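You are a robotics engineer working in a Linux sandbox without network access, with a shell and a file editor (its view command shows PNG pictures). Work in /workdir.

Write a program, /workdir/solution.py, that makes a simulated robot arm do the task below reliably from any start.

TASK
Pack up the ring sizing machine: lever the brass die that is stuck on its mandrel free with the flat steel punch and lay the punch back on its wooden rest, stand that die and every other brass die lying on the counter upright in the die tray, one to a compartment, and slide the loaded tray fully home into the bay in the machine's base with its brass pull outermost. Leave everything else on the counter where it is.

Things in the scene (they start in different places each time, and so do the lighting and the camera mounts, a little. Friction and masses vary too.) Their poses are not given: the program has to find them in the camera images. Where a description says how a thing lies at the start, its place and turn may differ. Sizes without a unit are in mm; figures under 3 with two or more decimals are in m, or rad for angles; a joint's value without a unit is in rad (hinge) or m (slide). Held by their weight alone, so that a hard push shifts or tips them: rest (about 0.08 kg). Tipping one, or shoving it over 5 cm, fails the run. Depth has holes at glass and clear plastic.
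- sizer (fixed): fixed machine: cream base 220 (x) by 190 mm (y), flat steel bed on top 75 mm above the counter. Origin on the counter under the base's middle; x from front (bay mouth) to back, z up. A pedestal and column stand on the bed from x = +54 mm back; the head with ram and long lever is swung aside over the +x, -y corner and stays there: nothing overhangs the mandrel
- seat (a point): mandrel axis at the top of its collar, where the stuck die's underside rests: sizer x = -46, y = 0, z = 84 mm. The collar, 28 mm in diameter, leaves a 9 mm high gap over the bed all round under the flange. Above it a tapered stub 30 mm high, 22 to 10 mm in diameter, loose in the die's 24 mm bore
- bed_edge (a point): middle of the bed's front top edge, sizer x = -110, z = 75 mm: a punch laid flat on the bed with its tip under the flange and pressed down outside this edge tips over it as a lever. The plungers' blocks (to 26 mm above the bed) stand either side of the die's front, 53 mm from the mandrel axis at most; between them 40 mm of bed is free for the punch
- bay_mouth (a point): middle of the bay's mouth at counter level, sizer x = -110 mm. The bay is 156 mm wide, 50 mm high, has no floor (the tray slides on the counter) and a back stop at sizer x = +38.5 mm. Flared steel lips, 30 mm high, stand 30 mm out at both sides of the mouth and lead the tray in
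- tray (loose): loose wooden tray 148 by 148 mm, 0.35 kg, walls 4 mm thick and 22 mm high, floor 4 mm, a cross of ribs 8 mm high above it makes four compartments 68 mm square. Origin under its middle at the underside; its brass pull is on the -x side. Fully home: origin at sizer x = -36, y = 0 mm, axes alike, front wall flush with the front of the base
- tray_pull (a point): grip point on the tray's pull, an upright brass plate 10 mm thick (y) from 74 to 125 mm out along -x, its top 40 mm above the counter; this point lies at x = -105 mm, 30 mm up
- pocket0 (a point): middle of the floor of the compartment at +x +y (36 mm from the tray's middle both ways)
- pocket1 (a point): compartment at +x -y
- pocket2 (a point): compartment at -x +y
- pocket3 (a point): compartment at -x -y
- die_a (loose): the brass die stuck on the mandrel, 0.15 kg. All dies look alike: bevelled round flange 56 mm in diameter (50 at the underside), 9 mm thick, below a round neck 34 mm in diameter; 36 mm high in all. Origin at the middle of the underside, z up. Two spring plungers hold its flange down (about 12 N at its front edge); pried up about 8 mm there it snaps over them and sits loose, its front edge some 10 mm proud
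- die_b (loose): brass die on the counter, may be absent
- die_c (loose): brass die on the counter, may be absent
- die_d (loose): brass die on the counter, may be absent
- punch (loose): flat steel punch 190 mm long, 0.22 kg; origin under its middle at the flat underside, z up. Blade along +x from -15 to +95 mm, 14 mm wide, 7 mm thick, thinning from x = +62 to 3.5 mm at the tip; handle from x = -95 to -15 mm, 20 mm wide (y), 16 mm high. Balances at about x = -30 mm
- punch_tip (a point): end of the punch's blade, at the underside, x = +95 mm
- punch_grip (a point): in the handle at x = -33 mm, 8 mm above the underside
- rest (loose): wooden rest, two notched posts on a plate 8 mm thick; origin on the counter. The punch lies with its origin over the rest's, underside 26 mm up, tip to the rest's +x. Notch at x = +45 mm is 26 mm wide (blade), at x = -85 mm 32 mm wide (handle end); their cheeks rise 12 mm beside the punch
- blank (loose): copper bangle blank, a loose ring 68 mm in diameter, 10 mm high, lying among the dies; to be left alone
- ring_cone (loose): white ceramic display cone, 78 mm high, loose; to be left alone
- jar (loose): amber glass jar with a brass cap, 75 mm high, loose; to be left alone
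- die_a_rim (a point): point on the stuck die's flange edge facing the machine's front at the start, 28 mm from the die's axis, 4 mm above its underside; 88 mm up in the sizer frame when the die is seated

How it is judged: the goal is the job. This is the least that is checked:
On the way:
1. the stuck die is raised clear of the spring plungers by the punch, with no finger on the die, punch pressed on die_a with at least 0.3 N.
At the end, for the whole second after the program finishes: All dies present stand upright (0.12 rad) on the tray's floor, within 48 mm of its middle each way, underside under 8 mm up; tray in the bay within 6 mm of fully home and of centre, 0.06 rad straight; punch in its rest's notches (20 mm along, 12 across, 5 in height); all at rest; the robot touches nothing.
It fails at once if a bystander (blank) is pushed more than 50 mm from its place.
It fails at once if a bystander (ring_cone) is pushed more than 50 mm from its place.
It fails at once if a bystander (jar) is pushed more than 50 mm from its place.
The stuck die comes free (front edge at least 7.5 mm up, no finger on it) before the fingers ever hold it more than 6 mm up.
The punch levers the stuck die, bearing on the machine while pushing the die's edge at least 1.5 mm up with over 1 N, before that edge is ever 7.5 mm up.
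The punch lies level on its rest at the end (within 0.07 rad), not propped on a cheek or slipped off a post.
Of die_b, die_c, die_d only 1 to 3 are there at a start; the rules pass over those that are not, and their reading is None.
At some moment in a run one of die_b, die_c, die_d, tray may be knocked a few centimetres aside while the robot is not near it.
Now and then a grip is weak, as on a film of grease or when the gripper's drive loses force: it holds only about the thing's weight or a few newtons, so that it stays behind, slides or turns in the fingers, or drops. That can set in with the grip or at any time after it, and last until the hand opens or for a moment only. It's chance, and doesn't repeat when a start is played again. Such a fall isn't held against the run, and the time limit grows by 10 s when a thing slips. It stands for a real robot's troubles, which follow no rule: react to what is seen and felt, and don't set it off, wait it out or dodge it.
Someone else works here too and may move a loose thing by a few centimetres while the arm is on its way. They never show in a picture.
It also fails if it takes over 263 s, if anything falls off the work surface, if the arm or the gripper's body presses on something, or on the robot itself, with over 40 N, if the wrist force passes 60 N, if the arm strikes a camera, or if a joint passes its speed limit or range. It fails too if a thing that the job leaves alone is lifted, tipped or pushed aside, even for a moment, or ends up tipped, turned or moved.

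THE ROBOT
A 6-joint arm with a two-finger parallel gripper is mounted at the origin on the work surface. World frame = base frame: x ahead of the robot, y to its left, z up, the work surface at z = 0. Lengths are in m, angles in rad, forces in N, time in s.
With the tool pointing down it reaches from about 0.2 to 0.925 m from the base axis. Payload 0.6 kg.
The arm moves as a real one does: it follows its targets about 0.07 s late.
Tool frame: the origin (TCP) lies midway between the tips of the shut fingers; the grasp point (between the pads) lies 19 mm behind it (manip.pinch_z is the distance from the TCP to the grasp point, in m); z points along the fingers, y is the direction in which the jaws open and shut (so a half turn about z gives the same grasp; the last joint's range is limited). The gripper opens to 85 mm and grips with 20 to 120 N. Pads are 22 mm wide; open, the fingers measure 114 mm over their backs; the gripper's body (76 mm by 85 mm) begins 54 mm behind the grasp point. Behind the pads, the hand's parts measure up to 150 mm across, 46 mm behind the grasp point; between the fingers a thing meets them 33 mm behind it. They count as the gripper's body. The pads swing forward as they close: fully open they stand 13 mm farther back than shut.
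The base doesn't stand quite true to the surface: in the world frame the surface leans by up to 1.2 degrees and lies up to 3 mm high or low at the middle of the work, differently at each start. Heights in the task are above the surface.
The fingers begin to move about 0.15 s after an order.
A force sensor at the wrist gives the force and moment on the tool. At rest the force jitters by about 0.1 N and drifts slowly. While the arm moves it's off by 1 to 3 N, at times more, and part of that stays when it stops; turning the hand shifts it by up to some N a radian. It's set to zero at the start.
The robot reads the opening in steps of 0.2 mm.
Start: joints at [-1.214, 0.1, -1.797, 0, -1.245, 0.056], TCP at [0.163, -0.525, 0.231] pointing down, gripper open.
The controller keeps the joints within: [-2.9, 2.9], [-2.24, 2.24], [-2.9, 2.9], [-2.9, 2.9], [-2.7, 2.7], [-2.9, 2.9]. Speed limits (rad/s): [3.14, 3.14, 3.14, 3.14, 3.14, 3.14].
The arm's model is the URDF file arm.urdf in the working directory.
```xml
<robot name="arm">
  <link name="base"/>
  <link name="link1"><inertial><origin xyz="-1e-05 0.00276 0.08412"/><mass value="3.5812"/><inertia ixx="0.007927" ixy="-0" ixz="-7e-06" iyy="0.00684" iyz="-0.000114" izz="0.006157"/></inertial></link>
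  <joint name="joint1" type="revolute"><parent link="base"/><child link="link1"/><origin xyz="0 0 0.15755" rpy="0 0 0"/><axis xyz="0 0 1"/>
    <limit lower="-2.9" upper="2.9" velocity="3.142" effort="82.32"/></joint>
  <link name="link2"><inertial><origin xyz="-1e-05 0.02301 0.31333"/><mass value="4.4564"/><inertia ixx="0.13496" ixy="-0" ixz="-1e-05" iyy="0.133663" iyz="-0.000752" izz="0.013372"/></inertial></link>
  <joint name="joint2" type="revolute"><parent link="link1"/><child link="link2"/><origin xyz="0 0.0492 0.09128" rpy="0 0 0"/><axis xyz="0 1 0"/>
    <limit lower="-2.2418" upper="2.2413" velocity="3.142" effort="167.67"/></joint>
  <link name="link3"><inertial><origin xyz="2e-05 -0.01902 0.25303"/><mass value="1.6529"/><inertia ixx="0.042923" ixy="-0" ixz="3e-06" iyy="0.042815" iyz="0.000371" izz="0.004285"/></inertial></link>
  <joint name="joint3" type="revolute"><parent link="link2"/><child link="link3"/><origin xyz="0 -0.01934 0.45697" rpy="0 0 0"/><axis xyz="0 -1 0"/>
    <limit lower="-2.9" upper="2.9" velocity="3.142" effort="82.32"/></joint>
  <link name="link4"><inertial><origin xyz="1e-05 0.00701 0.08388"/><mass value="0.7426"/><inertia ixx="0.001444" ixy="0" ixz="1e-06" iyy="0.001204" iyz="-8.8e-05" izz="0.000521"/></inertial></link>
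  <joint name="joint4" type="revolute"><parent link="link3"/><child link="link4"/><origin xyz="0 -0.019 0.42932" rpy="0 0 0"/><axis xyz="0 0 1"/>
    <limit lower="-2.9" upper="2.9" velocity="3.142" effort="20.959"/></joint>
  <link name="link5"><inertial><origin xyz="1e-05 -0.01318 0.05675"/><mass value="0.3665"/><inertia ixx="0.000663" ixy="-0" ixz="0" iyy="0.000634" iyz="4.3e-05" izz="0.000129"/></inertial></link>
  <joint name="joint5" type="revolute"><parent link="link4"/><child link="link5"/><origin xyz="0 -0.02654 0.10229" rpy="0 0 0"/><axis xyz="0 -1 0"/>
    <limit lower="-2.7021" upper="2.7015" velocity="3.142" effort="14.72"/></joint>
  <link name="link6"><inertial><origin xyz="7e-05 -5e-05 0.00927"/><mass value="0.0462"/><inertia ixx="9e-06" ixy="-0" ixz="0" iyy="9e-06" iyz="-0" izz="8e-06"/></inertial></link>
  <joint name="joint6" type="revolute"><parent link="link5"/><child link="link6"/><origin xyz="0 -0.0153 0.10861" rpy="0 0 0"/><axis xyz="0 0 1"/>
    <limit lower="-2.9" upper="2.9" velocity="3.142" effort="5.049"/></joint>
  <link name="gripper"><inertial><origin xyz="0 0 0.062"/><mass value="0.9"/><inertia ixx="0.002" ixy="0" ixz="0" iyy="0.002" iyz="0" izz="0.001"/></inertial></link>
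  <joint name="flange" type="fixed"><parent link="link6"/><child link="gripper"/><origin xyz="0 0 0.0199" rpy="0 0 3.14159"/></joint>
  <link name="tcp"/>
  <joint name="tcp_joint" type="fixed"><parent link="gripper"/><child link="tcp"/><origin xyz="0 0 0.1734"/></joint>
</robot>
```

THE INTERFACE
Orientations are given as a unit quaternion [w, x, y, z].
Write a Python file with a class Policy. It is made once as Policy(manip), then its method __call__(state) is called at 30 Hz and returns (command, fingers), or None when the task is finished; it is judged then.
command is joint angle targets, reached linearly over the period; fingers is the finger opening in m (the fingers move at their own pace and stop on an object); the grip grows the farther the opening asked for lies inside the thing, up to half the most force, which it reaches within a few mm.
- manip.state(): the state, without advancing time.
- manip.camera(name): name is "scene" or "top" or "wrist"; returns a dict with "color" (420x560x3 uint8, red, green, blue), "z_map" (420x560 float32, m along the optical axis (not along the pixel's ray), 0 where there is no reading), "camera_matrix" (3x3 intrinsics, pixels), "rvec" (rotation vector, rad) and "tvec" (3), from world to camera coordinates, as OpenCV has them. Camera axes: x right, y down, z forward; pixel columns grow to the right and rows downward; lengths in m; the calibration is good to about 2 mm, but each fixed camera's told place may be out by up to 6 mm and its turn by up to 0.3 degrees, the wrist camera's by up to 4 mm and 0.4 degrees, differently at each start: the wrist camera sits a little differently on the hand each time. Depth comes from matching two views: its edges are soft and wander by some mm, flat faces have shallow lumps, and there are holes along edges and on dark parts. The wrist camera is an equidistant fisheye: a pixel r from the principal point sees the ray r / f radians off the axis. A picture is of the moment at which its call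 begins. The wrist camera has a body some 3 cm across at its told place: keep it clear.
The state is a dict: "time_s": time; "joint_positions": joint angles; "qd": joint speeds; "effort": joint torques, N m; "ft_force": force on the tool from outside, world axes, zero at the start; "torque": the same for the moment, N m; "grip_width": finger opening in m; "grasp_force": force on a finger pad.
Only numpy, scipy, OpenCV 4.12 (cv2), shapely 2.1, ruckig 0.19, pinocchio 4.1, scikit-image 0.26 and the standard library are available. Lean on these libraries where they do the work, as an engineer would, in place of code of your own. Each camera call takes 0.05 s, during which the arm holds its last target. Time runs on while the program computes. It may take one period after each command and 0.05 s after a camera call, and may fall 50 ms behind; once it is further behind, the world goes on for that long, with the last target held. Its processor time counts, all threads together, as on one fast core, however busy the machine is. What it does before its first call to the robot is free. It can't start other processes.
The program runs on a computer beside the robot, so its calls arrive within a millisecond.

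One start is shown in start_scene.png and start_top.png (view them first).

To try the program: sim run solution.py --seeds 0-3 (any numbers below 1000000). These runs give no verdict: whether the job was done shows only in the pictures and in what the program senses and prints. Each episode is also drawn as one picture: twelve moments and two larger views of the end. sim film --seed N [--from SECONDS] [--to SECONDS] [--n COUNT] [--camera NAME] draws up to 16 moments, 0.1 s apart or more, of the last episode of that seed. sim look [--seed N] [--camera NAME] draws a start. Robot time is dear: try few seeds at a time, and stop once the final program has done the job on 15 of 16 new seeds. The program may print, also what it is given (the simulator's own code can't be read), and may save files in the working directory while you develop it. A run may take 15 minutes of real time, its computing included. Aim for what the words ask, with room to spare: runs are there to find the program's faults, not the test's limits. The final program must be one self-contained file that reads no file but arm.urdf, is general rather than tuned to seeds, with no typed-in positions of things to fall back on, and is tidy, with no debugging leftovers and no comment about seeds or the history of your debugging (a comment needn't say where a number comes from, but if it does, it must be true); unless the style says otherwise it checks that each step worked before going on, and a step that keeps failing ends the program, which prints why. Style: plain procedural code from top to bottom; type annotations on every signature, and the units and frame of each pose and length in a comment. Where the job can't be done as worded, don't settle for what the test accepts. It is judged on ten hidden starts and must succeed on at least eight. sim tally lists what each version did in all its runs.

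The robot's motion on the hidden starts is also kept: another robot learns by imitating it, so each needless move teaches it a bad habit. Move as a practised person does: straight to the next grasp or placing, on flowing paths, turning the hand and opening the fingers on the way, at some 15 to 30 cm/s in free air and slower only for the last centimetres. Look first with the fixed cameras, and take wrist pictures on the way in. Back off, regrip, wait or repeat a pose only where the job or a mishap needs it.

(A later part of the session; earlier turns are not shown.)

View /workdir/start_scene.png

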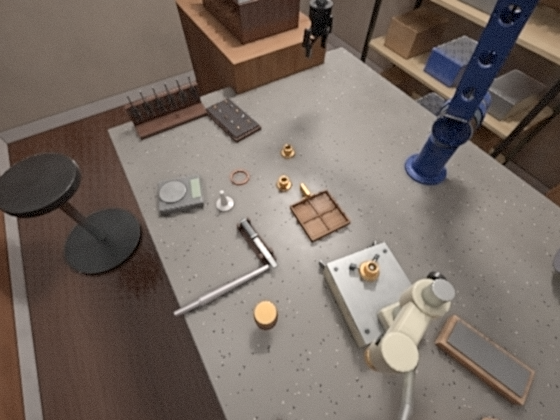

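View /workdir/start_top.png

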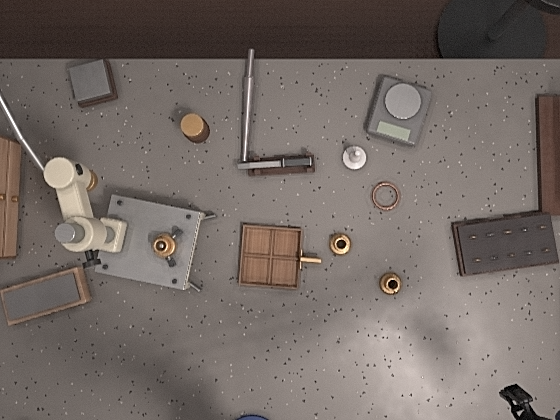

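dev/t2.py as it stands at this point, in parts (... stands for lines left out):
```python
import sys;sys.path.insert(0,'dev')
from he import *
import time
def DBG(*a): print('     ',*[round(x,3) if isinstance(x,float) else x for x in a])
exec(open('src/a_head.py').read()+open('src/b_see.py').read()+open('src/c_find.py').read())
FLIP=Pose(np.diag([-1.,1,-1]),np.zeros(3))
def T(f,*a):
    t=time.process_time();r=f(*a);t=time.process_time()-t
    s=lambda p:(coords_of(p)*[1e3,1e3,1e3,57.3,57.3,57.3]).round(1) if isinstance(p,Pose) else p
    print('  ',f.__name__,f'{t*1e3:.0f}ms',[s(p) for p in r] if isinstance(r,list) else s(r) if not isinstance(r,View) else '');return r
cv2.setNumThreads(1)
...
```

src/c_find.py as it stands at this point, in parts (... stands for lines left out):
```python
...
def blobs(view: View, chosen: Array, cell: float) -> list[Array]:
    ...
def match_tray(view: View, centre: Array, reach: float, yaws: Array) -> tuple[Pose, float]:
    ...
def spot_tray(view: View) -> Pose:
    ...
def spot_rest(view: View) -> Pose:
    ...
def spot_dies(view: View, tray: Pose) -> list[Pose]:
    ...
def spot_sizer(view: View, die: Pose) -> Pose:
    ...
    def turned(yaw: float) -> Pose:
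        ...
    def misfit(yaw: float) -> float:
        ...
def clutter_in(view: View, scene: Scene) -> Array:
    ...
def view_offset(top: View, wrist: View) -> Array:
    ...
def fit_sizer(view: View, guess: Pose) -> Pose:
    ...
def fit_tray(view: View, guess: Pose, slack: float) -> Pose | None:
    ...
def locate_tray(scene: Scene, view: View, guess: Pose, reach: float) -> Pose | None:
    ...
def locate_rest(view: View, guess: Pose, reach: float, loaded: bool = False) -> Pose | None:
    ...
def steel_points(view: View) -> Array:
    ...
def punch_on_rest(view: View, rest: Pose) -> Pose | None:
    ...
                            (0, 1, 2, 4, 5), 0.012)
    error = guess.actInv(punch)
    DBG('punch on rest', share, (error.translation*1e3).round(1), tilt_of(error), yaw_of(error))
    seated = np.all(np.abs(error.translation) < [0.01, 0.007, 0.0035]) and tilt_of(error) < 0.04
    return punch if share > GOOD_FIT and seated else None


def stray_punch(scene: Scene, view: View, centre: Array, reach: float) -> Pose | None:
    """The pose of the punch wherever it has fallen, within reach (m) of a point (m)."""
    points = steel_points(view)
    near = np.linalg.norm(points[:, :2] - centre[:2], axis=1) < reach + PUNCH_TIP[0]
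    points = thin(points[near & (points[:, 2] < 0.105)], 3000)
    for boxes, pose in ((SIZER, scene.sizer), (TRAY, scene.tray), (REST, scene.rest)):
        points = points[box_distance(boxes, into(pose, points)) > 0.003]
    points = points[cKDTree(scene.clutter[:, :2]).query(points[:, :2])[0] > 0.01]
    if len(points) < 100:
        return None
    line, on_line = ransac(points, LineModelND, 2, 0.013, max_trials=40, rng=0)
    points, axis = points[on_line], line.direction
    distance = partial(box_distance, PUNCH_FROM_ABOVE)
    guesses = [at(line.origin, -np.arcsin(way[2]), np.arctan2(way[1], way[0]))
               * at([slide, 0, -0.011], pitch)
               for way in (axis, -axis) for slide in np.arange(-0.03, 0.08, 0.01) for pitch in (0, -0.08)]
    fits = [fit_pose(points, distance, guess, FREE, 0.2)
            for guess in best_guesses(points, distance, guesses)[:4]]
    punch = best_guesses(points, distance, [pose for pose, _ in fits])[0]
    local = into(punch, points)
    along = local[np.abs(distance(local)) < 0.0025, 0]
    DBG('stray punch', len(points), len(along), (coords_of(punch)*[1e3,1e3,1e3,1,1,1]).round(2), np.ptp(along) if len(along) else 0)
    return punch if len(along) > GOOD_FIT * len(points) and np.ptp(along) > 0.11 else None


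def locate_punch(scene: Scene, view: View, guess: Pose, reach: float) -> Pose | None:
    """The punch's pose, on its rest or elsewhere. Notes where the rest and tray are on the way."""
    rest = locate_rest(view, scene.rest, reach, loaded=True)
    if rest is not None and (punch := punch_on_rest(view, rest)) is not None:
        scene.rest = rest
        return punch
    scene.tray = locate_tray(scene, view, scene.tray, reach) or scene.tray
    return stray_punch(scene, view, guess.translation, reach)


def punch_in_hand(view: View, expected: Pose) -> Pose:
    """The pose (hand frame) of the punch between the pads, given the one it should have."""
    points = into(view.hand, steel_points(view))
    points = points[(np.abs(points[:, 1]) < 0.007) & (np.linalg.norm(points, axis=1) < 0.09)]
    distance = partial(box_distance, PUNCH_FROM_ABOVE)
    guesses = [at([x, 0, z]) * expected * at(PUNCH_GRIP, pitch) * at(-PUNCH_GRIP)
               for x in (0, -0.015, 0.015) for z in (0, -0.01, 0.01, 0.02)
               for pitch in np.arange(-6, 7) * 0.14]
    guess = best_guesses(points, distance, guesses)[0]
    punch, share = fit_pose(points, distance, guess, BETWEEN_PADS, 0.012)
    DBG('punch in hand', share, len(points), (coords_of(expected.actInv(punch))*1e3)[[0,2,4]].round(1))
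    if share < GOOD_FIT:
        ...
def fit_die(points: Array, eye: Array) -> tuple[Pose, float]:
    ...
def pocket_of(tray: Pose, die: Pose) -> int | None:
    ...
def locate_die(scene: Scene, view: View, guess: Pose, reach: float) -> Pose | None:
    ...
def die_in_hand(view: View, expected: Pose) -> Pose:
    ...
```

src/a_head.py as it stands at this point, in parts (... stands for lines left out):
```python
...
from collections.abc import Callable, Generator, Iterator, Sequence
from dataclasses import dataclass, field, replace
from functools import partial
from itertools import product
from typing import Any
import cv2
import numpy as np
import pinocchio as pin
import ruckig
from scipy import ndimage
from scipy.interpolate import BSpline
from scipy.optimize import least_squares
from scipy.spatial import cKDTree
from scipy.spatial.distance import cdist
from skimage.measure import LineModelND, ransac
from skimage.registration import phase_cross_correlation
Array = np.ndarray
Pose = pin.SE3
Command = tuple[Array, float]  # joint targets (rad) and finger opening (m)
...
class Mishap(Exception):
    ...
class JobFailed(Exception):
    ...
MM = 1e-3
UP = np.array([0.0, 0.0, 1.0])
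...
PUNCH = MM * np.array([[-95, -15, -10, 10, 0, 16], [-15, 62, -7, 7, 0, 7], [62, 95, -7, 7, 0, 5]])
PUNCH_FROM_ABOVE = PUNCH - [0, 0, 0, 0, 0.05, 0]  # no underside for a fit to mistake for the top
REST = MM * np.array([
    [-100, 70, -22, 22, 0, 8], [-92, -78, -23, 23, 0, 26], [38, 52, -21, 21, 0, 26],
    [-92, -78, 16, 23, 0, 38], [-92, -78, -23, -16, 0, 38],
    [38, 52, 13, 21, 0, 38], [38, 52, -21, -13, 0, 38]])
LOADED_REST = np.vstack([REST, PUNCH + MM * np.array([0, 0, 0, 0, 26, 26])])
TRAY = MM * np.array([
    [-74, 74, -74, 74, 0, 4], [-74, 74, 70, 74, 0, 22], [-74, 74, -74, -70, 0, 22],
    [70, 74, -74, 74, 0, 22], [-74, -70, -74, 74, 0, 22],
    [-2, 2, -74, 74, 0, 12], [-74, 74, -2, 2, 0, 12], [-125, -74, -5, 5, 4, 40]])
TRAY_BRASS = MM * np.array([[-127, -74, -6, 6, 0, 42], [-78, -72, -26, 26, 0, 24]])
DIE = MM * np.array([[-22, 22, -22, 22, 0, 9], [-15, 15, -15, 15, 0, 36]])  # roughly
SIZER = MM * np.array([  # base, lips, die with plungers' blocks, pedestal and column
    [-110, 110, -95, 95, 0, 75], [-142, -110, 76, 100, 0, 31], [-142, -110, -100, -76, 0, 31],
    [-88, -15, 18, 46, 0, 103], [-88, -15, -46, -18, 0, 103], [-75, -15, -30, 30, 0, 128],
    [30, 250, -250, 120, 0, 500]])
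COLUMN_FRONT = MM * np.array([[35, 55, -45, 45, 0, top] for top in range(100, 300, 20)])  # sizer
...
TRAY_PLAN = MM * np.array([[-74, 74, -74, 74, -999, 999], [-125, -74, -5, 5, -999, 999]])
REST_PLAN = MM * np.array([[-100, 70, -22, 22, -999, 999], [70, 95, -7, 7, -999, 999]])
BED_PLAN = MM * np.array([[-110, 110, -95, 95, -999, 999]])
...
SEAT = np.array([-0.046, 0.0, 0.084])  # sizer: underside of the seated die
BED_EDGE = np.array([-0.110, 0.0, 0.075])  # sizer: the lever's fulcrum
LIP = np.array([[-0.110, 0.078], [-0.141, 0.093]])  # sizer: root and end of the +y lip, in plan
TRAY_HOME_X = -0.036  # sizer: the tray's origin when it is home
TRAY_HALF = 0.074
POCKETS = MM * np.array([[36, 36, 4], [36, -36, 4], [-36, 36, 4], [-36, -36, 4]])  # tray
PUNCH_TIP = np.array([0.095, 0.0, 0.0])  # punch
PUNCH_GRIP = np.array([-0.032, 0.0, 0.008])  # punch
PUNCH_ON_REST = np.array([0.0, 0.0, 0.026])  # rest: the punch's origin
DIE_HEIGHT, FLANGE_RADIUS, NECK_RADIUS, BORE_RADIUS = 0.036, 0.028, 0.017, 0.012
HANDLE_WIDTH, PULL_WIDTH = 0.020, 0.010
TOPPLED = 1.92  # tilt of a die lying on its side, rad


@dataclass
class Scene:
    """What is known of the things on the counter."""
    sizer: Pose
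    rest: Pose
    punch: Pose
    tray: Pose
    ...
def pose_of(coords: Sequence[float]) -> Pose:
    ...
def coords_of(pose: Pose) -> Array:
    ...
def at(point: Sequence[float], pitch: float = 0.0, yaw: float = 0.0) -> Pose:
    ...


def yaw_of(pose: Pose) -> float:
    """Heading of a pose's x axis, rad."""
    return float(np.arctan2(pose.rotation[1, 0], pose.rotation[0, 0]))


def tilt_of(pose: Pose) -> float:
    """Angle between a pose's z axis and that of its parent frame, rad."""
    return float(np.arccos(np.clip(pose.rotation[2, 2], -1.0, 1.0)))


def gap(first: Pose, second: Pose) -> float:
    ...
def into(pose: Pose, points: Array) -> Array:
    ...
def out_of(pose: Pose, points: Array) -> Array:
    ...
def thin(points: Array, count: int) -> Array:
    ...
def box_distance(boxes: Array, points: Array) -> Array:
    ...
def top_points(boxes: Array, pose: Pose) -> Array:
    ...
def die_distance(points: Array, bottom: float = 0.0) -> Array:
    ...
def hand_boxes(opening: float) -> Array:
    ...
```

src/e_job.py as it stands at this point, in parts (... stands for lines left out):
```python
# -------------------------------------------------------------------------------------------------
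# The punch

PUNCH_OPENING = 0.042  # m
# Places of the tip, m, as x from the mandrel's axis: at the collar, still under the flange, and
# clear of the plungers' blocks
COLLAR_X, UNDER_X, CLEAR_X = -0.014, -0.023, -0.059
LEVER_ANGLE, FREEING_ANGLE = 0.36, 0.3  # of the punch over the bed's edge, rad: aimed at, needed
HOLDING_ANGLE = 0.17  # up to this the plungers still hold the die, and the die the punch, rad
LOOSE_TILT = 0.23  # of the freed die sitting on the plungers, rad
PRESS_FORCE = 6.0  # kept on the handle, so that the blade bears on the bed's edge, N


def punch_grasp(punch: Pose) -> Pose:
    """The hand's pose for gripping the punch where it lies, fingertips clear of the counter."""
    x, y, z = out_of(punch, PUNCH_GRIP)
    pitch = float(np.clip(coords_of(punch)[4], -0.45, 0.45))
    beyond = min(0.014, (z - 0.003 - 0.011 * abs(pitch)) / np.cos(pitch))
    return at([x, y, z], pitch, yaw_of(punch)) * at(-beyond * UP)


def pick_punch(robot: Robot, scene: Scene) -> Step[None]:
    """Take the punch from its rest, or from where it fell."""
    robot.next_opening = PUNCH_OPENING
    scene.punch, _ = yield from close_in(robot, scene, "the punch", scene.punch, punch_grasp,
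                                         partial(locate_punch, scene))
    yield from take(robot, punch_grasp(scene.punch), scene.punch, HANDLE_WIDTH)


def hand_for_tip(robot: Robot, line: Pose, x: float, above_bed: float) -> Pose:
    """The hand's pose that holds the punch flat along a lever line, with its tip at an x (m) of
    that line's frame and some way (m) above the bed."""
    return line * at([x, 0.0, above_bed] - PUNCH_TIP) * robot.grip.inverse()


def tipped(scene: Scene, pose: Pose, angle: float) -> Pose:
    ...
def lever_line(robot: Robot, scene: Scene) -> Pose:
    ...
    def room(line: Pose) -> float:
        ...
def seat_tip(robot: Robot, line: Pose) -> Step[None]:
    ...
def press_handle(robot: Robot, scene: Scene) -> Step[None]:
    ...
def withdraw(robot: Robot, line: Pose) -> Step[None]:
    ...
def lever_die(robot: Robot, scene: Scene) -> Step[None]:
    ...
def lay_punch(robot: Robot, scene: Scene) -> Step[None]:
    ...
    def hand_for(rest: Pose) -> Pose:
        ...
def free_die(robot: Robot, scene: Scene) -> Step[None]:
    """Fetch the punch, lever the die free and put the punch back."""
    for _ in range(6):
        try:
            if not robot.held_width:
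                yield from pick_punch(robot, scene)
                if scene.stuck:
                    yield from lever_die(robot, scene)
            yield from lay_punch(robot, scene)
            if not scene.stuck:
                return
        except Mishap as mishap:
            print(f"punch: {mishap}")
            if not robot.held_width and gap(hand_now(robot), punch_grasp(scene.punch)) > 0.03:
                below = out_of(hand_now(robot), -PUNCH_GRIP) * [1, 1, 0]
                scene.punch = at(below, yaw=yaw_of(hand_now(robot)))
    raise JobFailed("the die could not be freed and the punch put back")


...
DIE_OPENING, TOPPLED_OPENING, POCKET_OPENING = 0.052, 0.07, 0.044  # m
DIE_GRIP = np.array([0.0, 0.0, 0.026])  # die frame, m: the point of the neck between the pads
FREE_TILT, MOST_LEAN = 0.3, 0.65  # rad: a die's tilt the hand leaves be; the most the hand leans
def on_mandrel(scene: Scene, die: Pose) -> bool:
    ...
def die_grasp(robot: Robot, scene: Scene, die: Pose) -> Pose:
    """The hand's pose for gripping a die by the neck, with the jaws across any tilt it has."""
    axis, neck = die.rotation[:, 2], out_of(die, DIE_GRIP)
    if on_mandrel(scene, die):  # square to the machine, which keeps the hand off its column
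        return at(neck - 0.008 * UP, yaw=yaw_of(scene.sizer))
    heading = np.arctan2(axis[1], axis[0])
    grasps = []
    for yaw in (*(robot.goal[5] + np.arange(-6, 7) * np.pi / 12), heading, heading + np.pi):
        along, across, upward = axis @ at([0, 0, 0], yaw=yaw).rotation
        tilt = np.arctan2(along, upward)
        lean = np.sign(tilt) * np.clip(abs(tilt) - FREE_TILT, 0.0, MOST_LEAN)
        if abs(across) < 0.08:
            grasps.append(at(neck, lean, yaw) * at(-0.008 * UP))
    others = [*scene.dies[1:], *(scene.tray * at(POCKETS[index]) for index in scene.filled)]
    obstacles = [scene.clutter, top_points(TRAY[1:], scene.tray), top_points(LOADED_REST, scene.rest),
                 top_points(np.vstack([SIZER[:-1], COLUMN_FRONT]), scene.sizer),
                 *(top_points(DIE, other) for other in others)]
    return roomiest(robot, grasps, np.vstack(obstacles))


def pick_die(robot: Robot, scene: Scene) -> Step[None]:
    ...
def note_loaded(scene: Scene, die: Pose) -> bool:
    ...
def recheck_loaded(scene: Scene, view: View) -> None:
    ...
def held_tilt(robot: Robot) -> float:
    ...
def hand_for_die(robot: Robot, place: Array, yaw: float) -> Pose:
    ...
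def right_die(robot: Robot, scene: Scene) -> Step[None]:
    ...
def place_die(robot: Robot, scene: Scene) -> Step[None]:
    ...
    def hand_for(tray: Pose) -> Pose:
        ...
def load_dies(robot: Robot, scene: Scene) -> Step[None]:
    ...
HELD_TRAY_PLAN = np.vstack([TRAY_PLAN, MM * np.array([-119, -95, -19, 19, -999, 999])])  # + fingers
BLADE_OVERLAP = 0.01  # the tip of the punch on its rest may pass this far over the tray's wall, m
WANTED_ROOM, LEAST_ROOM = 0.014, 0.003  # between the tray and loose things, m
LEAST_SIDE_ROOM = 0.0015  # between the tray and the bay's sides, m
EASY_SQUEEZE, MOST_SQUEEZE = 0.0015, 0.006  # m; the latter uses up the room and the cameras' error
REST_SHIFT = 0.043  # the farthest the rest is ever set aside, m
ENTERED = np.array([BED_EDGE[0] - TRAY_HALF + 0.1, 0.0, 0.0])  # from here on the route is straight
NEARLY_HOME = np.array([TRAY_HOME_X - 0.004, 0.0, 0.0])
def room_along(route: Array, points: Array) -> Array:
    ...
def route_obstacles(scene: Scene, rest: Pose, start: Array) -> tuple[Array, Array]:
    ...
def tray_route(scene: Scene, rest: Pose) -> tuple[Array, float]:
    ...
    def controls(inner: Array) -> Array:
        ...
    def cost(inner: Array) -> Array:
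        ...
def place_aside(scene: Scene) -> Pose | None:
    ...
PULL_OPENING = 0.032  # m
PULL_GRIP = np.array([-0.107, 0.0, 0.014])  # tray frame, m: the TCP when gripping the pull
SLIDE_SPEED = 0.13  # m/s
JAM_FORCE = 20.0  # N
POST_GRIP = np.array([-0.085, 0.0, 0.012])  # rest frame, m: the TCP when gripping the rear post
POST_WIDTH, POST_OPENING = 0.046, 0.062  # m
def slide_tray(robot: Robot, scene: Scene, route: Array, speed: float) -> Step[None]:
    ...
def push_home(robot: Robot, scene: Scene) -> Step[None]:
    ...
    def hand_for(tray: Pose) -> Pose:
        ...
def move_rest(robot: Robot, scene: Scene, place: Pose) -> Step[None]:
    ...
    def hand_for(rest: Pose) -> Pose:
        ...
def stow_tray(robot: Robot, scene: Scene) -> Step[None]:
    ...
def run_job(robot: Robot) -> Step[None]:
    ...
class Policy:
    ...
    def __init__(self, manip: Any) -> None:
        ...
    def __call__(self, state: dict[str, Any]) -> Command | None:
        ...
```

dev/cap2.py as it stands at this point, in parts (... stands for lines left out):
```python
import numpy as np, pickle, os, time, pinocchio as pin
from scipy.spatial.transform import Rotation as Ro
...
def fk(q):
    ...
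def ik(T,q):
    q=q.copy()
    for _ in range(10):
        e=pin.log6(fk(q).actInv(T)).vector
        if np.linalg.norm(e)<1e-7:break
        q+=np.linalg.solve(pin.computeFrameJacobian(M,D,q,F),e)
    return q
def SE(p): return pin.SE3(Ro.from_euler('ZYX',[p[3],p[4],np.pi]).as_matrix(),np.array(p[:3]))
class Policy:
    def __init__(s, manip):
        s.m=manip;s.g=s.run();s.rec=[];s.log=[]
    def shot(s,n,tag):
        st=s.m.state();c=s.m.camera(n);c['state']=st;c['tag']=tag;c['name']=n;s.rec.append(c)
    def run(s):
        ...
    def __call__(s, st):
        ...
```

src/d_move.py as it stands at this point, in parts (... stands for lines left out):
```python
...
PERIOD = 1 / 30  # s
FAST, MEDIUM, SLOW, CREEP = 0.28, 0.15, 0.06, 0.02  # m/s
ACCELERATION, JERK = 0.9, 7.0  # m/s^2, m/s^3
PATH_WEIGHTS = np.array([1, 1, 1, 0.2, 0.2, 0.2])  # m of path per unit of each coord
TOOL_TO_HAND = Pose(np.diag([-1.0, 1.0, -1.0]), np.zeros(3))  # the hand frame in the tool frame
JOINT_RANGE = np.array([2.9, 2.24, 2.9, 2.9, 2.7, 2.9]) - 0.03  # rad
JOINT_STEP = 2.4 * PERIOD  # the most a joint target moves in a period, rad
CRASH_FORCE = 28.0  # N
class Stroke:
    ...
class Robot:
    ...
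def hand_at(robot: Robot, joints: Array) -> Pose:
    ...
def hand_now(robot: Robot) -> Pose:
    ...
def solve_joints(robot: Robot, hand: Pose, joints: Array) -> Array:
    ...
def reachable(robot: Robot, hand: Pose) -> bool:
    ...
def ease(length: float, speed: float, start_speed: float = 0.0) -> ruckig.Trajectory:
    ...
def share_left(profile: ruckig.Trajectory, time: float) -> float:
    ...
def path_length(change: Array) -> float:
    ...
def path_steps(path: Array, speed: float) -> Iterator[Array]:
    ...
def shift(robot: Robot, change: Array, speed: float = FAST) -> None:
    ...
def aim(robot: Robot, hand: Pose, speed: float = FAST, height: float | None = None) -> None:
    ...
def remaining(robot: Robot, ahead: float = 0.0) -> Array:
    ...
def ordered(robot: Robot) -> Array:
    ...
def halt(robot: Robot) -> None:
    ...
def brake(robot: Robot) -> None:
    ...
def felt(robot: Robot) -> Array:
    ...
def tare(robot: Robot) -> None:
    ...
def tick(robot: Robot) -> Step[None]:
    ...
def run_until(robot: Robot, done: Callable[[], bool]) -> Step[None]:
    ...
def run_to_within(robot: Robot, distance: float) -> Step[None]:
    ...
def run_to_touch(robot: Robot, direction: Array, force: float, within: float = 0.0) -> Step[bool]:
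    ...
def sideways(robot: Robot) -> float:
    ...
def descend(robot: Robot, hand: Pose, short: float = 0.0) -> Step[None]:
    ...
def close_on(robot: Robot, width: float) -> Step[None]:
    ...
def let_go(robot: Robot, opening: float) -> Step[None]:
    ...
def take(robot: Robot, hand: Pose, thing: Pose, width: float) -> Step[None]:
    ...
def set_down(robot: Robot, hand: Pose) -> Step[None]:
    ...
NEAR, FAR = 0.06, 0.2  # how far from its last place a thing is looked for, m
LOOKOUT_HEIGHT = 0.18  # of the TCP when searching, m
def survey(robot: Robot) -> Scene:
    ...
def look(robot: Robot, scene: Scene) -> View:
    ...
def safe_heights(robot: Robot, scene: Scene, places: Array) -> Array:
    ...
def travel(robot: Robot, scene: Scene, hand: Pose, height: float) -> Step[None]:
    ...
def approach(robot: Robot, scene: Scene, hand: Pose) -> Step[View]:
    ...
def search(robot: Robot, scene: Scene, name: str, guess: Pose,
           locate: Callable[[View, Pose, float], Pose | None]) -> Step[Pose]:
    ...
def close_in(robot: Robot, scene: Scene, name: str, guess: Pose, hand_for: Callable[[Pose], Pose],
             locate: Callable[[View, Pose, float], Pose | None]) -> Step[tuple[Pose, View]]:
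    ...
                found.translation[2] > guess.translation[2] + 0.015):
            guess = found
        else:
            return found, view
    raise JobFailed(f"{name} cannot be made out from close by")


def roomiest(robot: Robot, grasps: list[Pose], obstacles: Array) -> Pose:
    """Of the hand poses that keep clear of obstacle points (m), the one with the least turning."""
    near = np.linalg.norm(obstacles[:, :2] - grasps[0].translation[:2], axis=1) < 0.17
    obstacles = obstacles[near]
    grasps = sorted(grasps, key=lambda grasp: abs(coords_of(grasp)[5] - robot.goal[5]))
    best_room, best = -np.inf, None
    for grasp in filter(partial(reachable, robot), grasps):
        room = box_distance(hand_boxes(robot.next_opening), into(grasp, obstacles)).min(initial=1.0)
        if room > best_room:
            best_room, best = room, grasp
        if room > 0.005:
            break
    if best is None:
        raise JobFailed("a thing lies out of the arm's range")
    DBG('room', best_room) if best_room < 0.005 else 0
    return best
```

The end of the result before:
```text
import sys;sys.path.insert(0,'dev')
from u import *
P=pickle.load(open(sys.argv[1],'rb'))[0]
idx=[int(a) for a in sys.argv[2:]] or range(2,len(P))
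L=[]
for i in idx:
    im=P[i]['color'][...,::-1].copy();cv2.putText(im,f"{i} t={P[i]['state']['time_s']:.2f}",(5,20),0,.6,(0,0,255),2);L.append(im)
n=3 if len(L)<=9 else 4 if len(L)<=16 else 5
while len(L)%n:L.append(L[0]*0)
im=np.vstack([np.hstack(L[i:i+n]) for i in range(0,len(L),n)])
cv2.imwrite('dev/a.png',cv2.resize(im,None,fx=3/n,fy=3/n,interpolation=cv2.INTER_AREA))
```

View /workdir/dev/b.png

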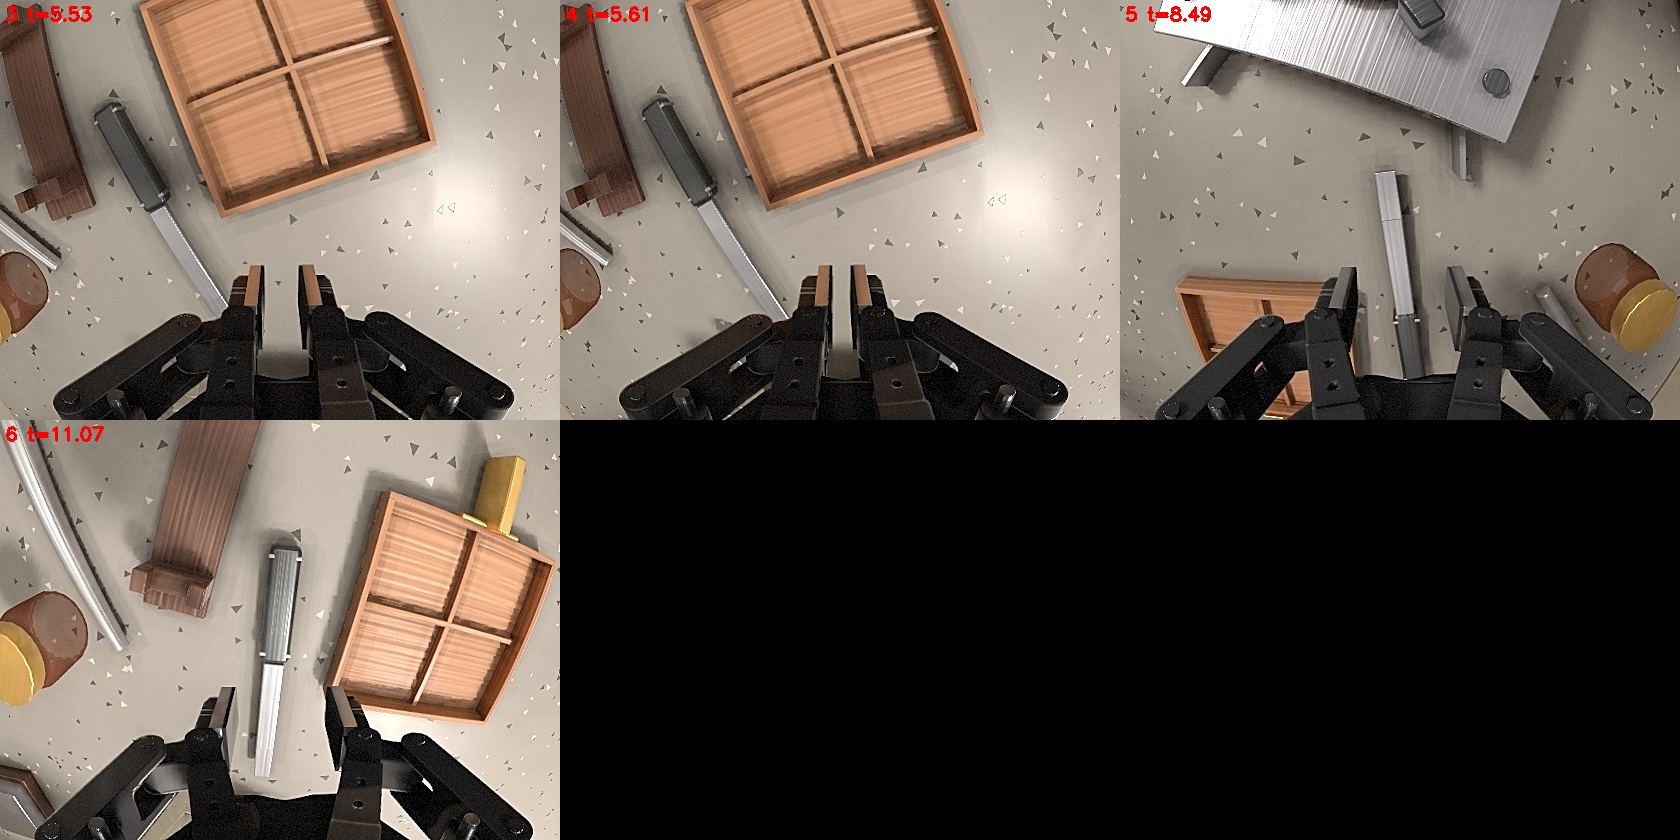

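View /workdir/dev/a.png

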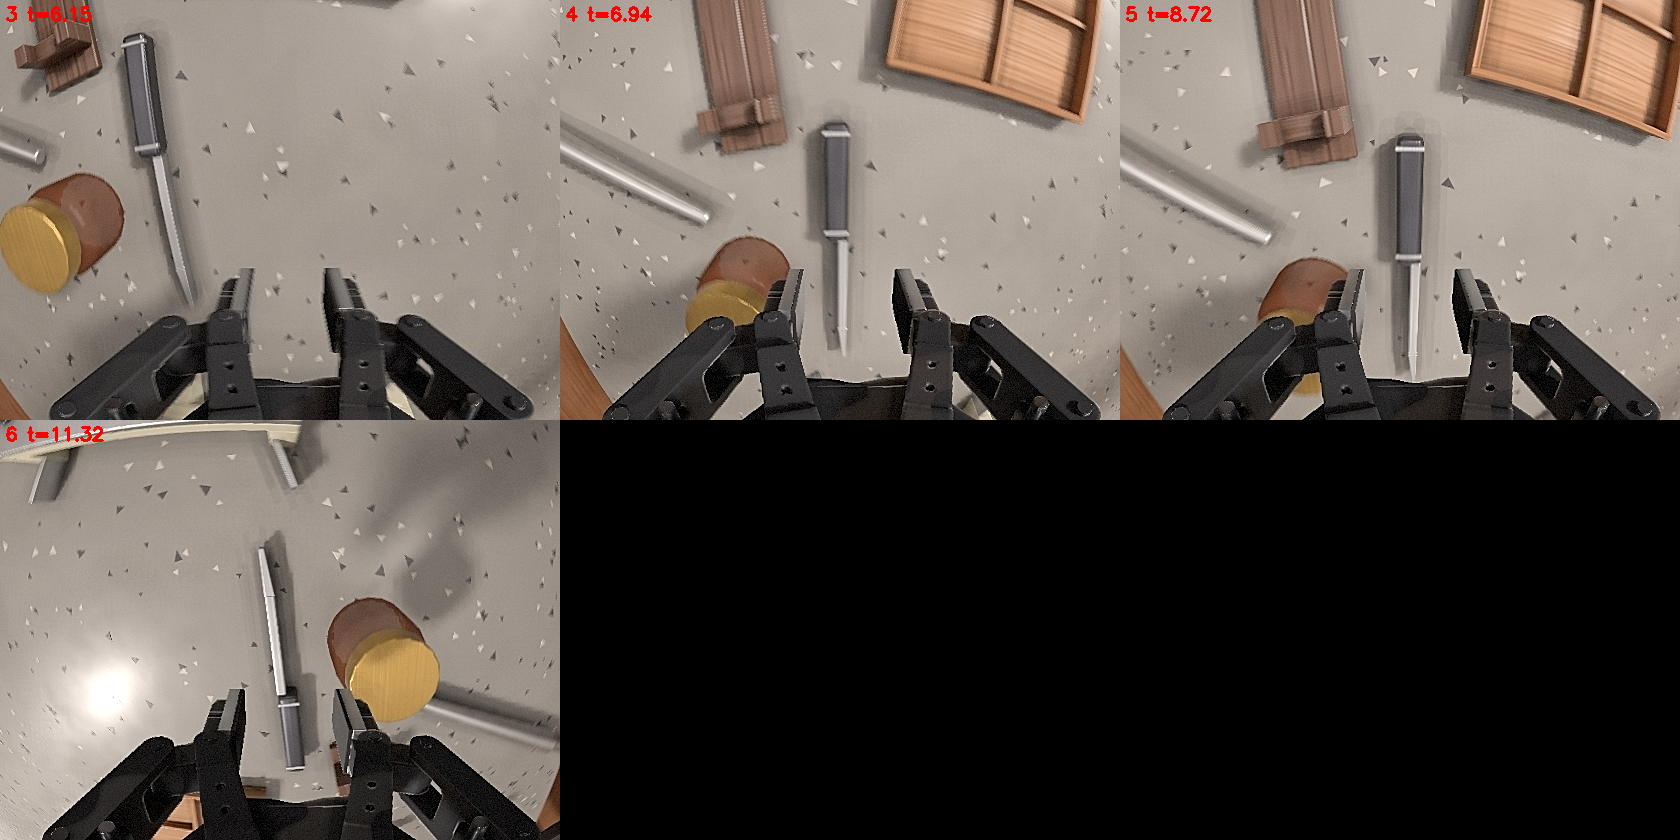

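```bash
cd /workdir && cat > dev/t12.py <<'E'
exec(open('dev/rp.py').read())
L=[]
for f,idx in (('111501',(4,5,6)),('67988',(3,4,5,6))):
    r,sc,V,P,log=load(f'data/run_{f}.pkl')
    for i in idx:
        v=V(i);p=stray_punch(sc,v,v.hand.translation,0.1)
        F=at(p.translation*[1,1,0],yaw=yaw_of(p));q=into(F,v.points);k=(abs(q[:,0])<.125)&(abs(q[:,1])<.025)&(q[:,2]>.003)
        im=np.full((400,1000,3),(255,255,200),np.uint8)
        for (x,y,z),g,w in zip(q[k],v.grey[k],(v.wood|v.brass)[k]):
            cv2.circle(im,(int(500+x*4000),int(110-y*4000)),2,(0,0,255) if w else (int(min(255,z*12000)),0,0) ,-1)
            cv2.circle(im,(int(500+x*4000),int(380-z*4000)),2,(g,g,g),-1)
        cv2.line(im,(0,380),(1000,380),0);cv2.line(im,(0,316),(1000,316),(0,0,255))
        cv2.putText(im,f'{f} {i} eye {into(F,v.eye).round(2)}',(5,20),0,.6,0,2);L.append(im)
L.append(L[0]*0)
cv2.imwrite('dev/a.png',np.vstack([np.hstack(L[i:i+2]) for i in range(0,8,2)]))
E
python dev/t12.py >/dev/null
```

View /workdir/dev/a.png

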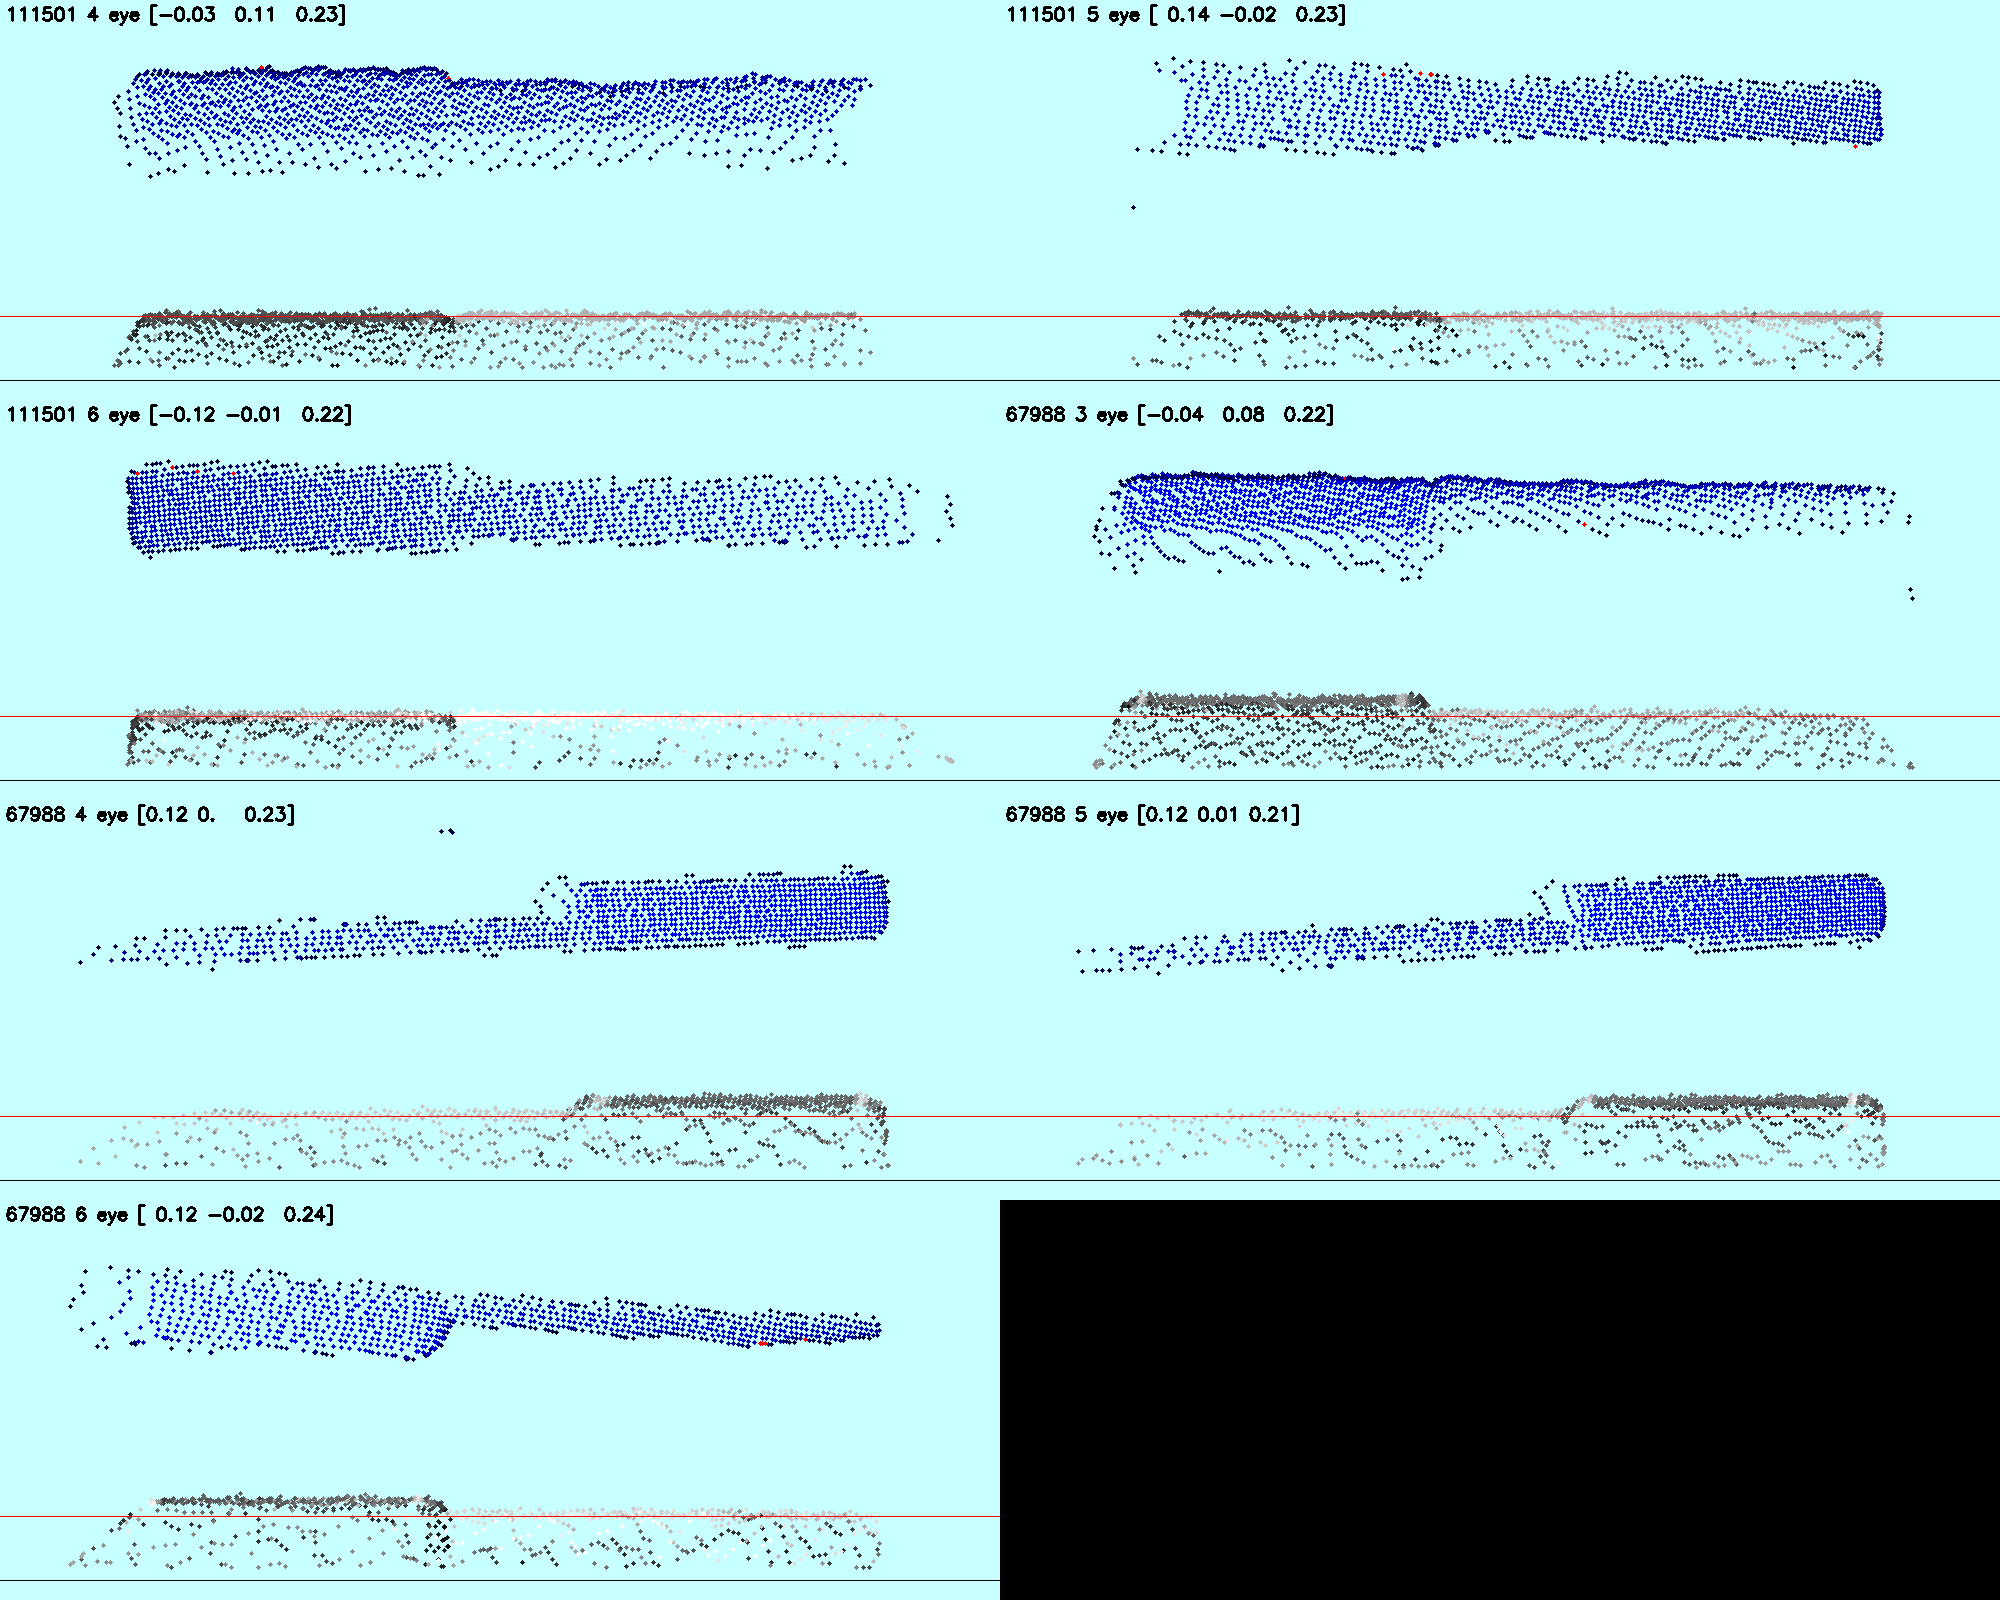

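```bash
cd /workdir && python - <<'E'
exec(open('dev/ed.py').read())
s=open('src/c_find.py').read()
a=s.index('def stray_punch');b=s.index('def locate_punch')
s=s[:a]+'''def stray_punch(scene: Scene, view: View, centre: Array, reach: float) -> Pose | None:
    """The pose of the punch however it has fallen, within reach (m) of a point (m).

    The shoulder is where the dark handle meets the bright blade. How the blade's top is offset
    from the handle's there tells on which of its four faces the punch lies."""
    chosen = np.flatnonzero(~view.wood & ~view.brass & (view.points[:, 2] > 0.004))
    near = np.linalg.norm(view.points[chosen, :2] - centre[:2], axis=1) < reach + PUNCH_TIP[0]
    chosen = thin(chosen[near & (view.points[chosen, 2] < 0.105)], 4000)
    for boxes, pose in ((SIZER, scene.sizer), (TRAY, scene.tray), (REST, scene.rest)):
        chosen = chosen[box_distance(boxes, into(pose, view.points[chosen])) > 0.003]
    chosen = chosen[cKDTree(scene.clutter[:, :2]).query(view.points[chosen, :2])[0] > 0.01]
    if len(chosen) < 100:
        return None
    line, on_line = ransac(view.points[chosen], LineModelND, 2, 0.015, max_trials=40, rng=0)
    chosen = chosen[on_line]
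    chosen = chosen[np.argsort(view.points[chosen] @ line.direction)]
    along = (view.points[chosen] - line.origin) @ line.direction
    slices = np.rint((along - along[0]) / 0.004).astype(int)
    height = view.points[chosen, 2]
    on_top = height > ndimage.maximum(height, slices, slices) - 0.003
    points, along, grey = view.points[chosen[on_top]], along[on_top], view.grey[chosen[on_top]]

    excess = np.cumsum(np.log(grey + 10) - np.log(grey + 10).mean())
    turn = np.argmax(np.abs(excess))
    way = -np.sign(excess[turn]) * line.direction
    shoulder = at(line.origin + along[turn] * line.direction, -np.arcsin(way[2]),
                  np.arctan2(way[1], way[0]))
    local = into(shoulder, points)
    local = local[(np.abs(local[:, 0]) > 0.004) & (np.abs(local[:, 0]) < 0.078)]
    terms = np.c_[np.ones(len(local)), local[:, 0], local[:, 0] > 0]
    handle_top, slope, blade_offset = np.linalg.lstsq(terms, local[:, 1:], rcond=None)[0]
    quarters = np.argmin(np.linalg.norm(BLADE_OFFSETS - blade_offset, axis=1))
    punch = (shoulder * at([0.0, *handle_top], -slope[1], slope[0])
             * pose_of([0, 0, -HANDLE_WIDTHS[1 - quarters % 2] / 2, quarters * np.pi / 2, 0, 0])
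             * at(-PUNCH_SHOULDER))
    local = into(punch, points)
    along = local[np.abs(box_distance(PUNCH, local)) < 0.003, 0]
    DBG('stray punch', len(points), len(along), (coords_of(punch)*[1e3,1e3,1e3,1,1,1]).round(2), np.ptp(along) if len(along) else 0, blade_offset*1e3)
    return punch if len(along) > GOOD_FIT * len(points) and np.ptp(along) > 0.11 else None


'''+s[b:]
open('src/c_find.py','w').write(s)
sub('a','''HANDLE_WIDTH, PULL_WIDTH = 0.020, 0.010
''','''HANDLE_WIDTH, PULL_WIDTH = 0.020, 0.010
HANDLE_WIDTHS = (HANDLE_WIDTH, 0.016)  # lying flat, and on its side
# [sideways, up] from the handle's top to the blade's, the punch rolled by 0 to 3 quarter turns
BLADE_OFFSETS = MM * np.array([[0, -9], [4.5, -3], [0, 0], [-4.5, -3]])
''')
sub('a','''PUNCH_ON_REST = np''','''PUNCH_SHOULDER = np.array([-0.015, 0.0, 0.008])  # punch: middle of the handle's blade end
PUNCH_ON_REST = np''')
sub('a','''def tilt_of(''','''def roll_of(pose: Pose) -> float:
    """How far a pose is rolled about its own x axis, rad."""
    return float(np.arctan2(pose.rotation[2, 1], pose.rotation[2, 2]))


def tilt_of(''')
s=open('src/e_job.py').read()
a=s.index('def punch_grasp');b=s.index('def hand_for_tip')
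s=s[:a]+'''def punch_grasp(punch: Pose, along: float = 0.0) -> Pose:
    """The hand's pose for gripping the punch where it lies, some way (m) along from its balance
    point. The fingertips stay clear of the counter, and only nip a punch that is to be rolled."""
    x, y, z = out_of(punch, PUNCH_GRIP + [along, 0.0, 0.0])
    pitch = float(np.clip(coords_of(punch)[4], -0.45, 0.45))
    beyond = min(0.0 if is_rolled(punch) else 0.014,
                 (z - 0.003 - 0.011 * abs(pitch)) / np.cos(pitch))
    return at([x, y, z], pitch, yaw_of(punch)) * at(-beyond * UP)


def is_rolled(punch: Pose) -> bool:
    """Whether the punch is on its side or its back."""
    return abs(roll_of(punch)) > np.pi / 4


def pick_punch(robot: Robot, scene: Scene) -> Step[None]:
    """Take the punch from its rest, or from where it fell."""
    robot.next_opening = PUNCH_OPENING
    scene.punch, _ = yield from close_in(robot, scene, "the punch", scene.punch, punch_grasp,
                                         partial(locate_punch, scene))
    hand = punch_grasp(scene.punch)
    if gap(scene.punch, scene.rest) > 0.015:
        robot.next_opening = FALLEN_OPENING
        hand = roomiest(robot, [punch_grasp(scene.punch, along) for along in (0, -0.015, -0.03, -0.05)],
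                        obstacle_points(scene, scene.dies, REST))
    on_side = round(roll_of(scene.punch) / (np.pi / 2)) % 2
    yield from take(robot, hand, scene.punch, HANDLE_WIDTHS[on_side])


def roll_punch(robot: Robot, scene: Scene) -> Step[None]:
    """Roll the held punch a quarter turn toward upright: stand it on a long edge on the nearest
    bare stretch of counter, past its balance, and draw the fingers off the way it is to fall."""
    spots = np.array([[radius * np.cos(angle), radius * np.sin(angle)]
                      for radius in np.arange(0.36, 0.7, 0.03) for angle in np.arange(-1, 1, 0.06)])
    room = cKDTree(obstacle_points(scene, scene.dies, REST)[:, :2]).query(spots)[0]
    spots = spots[room >= min(room.max(), 0.14)]
    spot = spots[np.argmin(np.linalg.norm(spots - robot.goal[:2], axis=1))]
    way = np.sign(roll_of(robot.grip))  # the wrist leans to this side, hand frame y
    upright = at([*spot, 0.013], yaw=robot.goal[5])
    hand = upright * pose_of([0, 0, 0, -way * ROLLING_LEAN, 0, 0])
    yield from travel(robot, scene, hand, 0.11)
    yield from run_until(robot, lambda: sideways(robot) < 0.02)
    yield from set_down(robot, hand)
    yield from let_go(robot, robot.held_width + 0.006)
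    shift(robot, upright.rotation @ [0.0, way * 0.03, 0.014], SLOW)
    yield from run_to_within(robot, 0.005)
    scene.punch = upright * at([-PUNCH_GRIP[0], way * 0.01, -0.013])


'''+s[b:]
open('src/e_job.py','w').write(s)
sub('e','PUNCH_OPENING = 0.042  # m\n','PUNCH_OPENING, FALLEN_OPENING = 0.042, 0.034  # m\nROLLING_LEAN = 0.85  # of the hand when it rolls a fallen punch over, rad\n')
sub('e','''    for _ in range(6):
        try:
            if not robot.held_width:
                yield from pick_punch(robot, scene)
                if scene.stuck:
                    yield from lever_die(robot, scene)
            yield from lay_punch(robot, scene)
''','''    for _ in range(10):
        try:
            if fresh_grip := not robot.held_width:
                yield from pick_punch(robot, scene)
            if is_rolled(robot.grip):
                print("the punch lies on its side or back; rolling it over")
                yield from roll_punch(robot, scene)
                continue
            if fresh_grip and scene.stuck:
                yield from lever_die(robot, scene)
            yield from lay_punch(robot, scene)
''')
sub('e','''    others = [*scene.dies[1:], *(scene.tray * at(POCKETS[index]) for index in scene.filled)]
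    obstacles = [scene.clutter, top_points(TRAY[1:], scene.tray), top_points(LOADED_REST, scene.rest),
                 top_points(np.vstack([SIZER[:-1], COLUMN_FRONT]), scene.sizer),
                 *(top_points(DIE, other) for other in others)]
    return roomiest(robot, grasps, np.vstack(obstacles))
''','''    return roomiest(robot, grasps, obstacle_points(scene, scene.dies[1:], LOADED_REST))
''')
sub('d','''def roomiest(''','''def obstacle_points(scene: Scene, dies: list[Pose], rest_shape: Array) -> Array:
    """Points (m) on the clutter, the machine, the tray with its load, the rest and given dies."""
    loaded = [scene.tray * at(POCKETS[index]) for index in scene.filled]
    return np.vstack([scene.clutter, top_points(np.vstack([SIZER[:-1], COLUMN_FRONT]), scene.sizer),
                      top_points(TRAY[1:], scene.tray), top_points(rest_shape, scene.rest),
                      *(top_points(DIE, die) for die in dies + loaded)])


def roomiest(''')
E
python dev/t12.py | grep stray
```

```text
     stray punch 1111 1107 [594.83 104.19  15.57   3.14  -0.     1.84] 0.1852 [-0.0834  0.151 ]
     stray punch 438 438 [594.62 104.    15.98   3.14  -0.     1.85] 0.1807 [-0.4347 -0.2434]
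     stray punch 1178 1169 [595.17 106.21  15.78  -3.14   0.     1.85] 0.1932 [-0.2097  0.0164]
     stray punch 890 886 [635.61  65.66   9.78   1.57  -0.     1.47] 0.1864 [ 4.1523 -3.4939]
     stray punch 758 713 [635.8   56.     9.36   1.57   0.01   1.49] 0.1804 [ 1.9368 -2.3498]
     stray punch 903 881 [638.11  58.11   9.48   1.57   0.     1.49] 0.183 [ 3.6247 -3.006 ]
     stray punch 551 545 [640.05  68.76   9.69   1.57  -0.     1.48] 0.1896 [ 4.4574 -3.4184]
```

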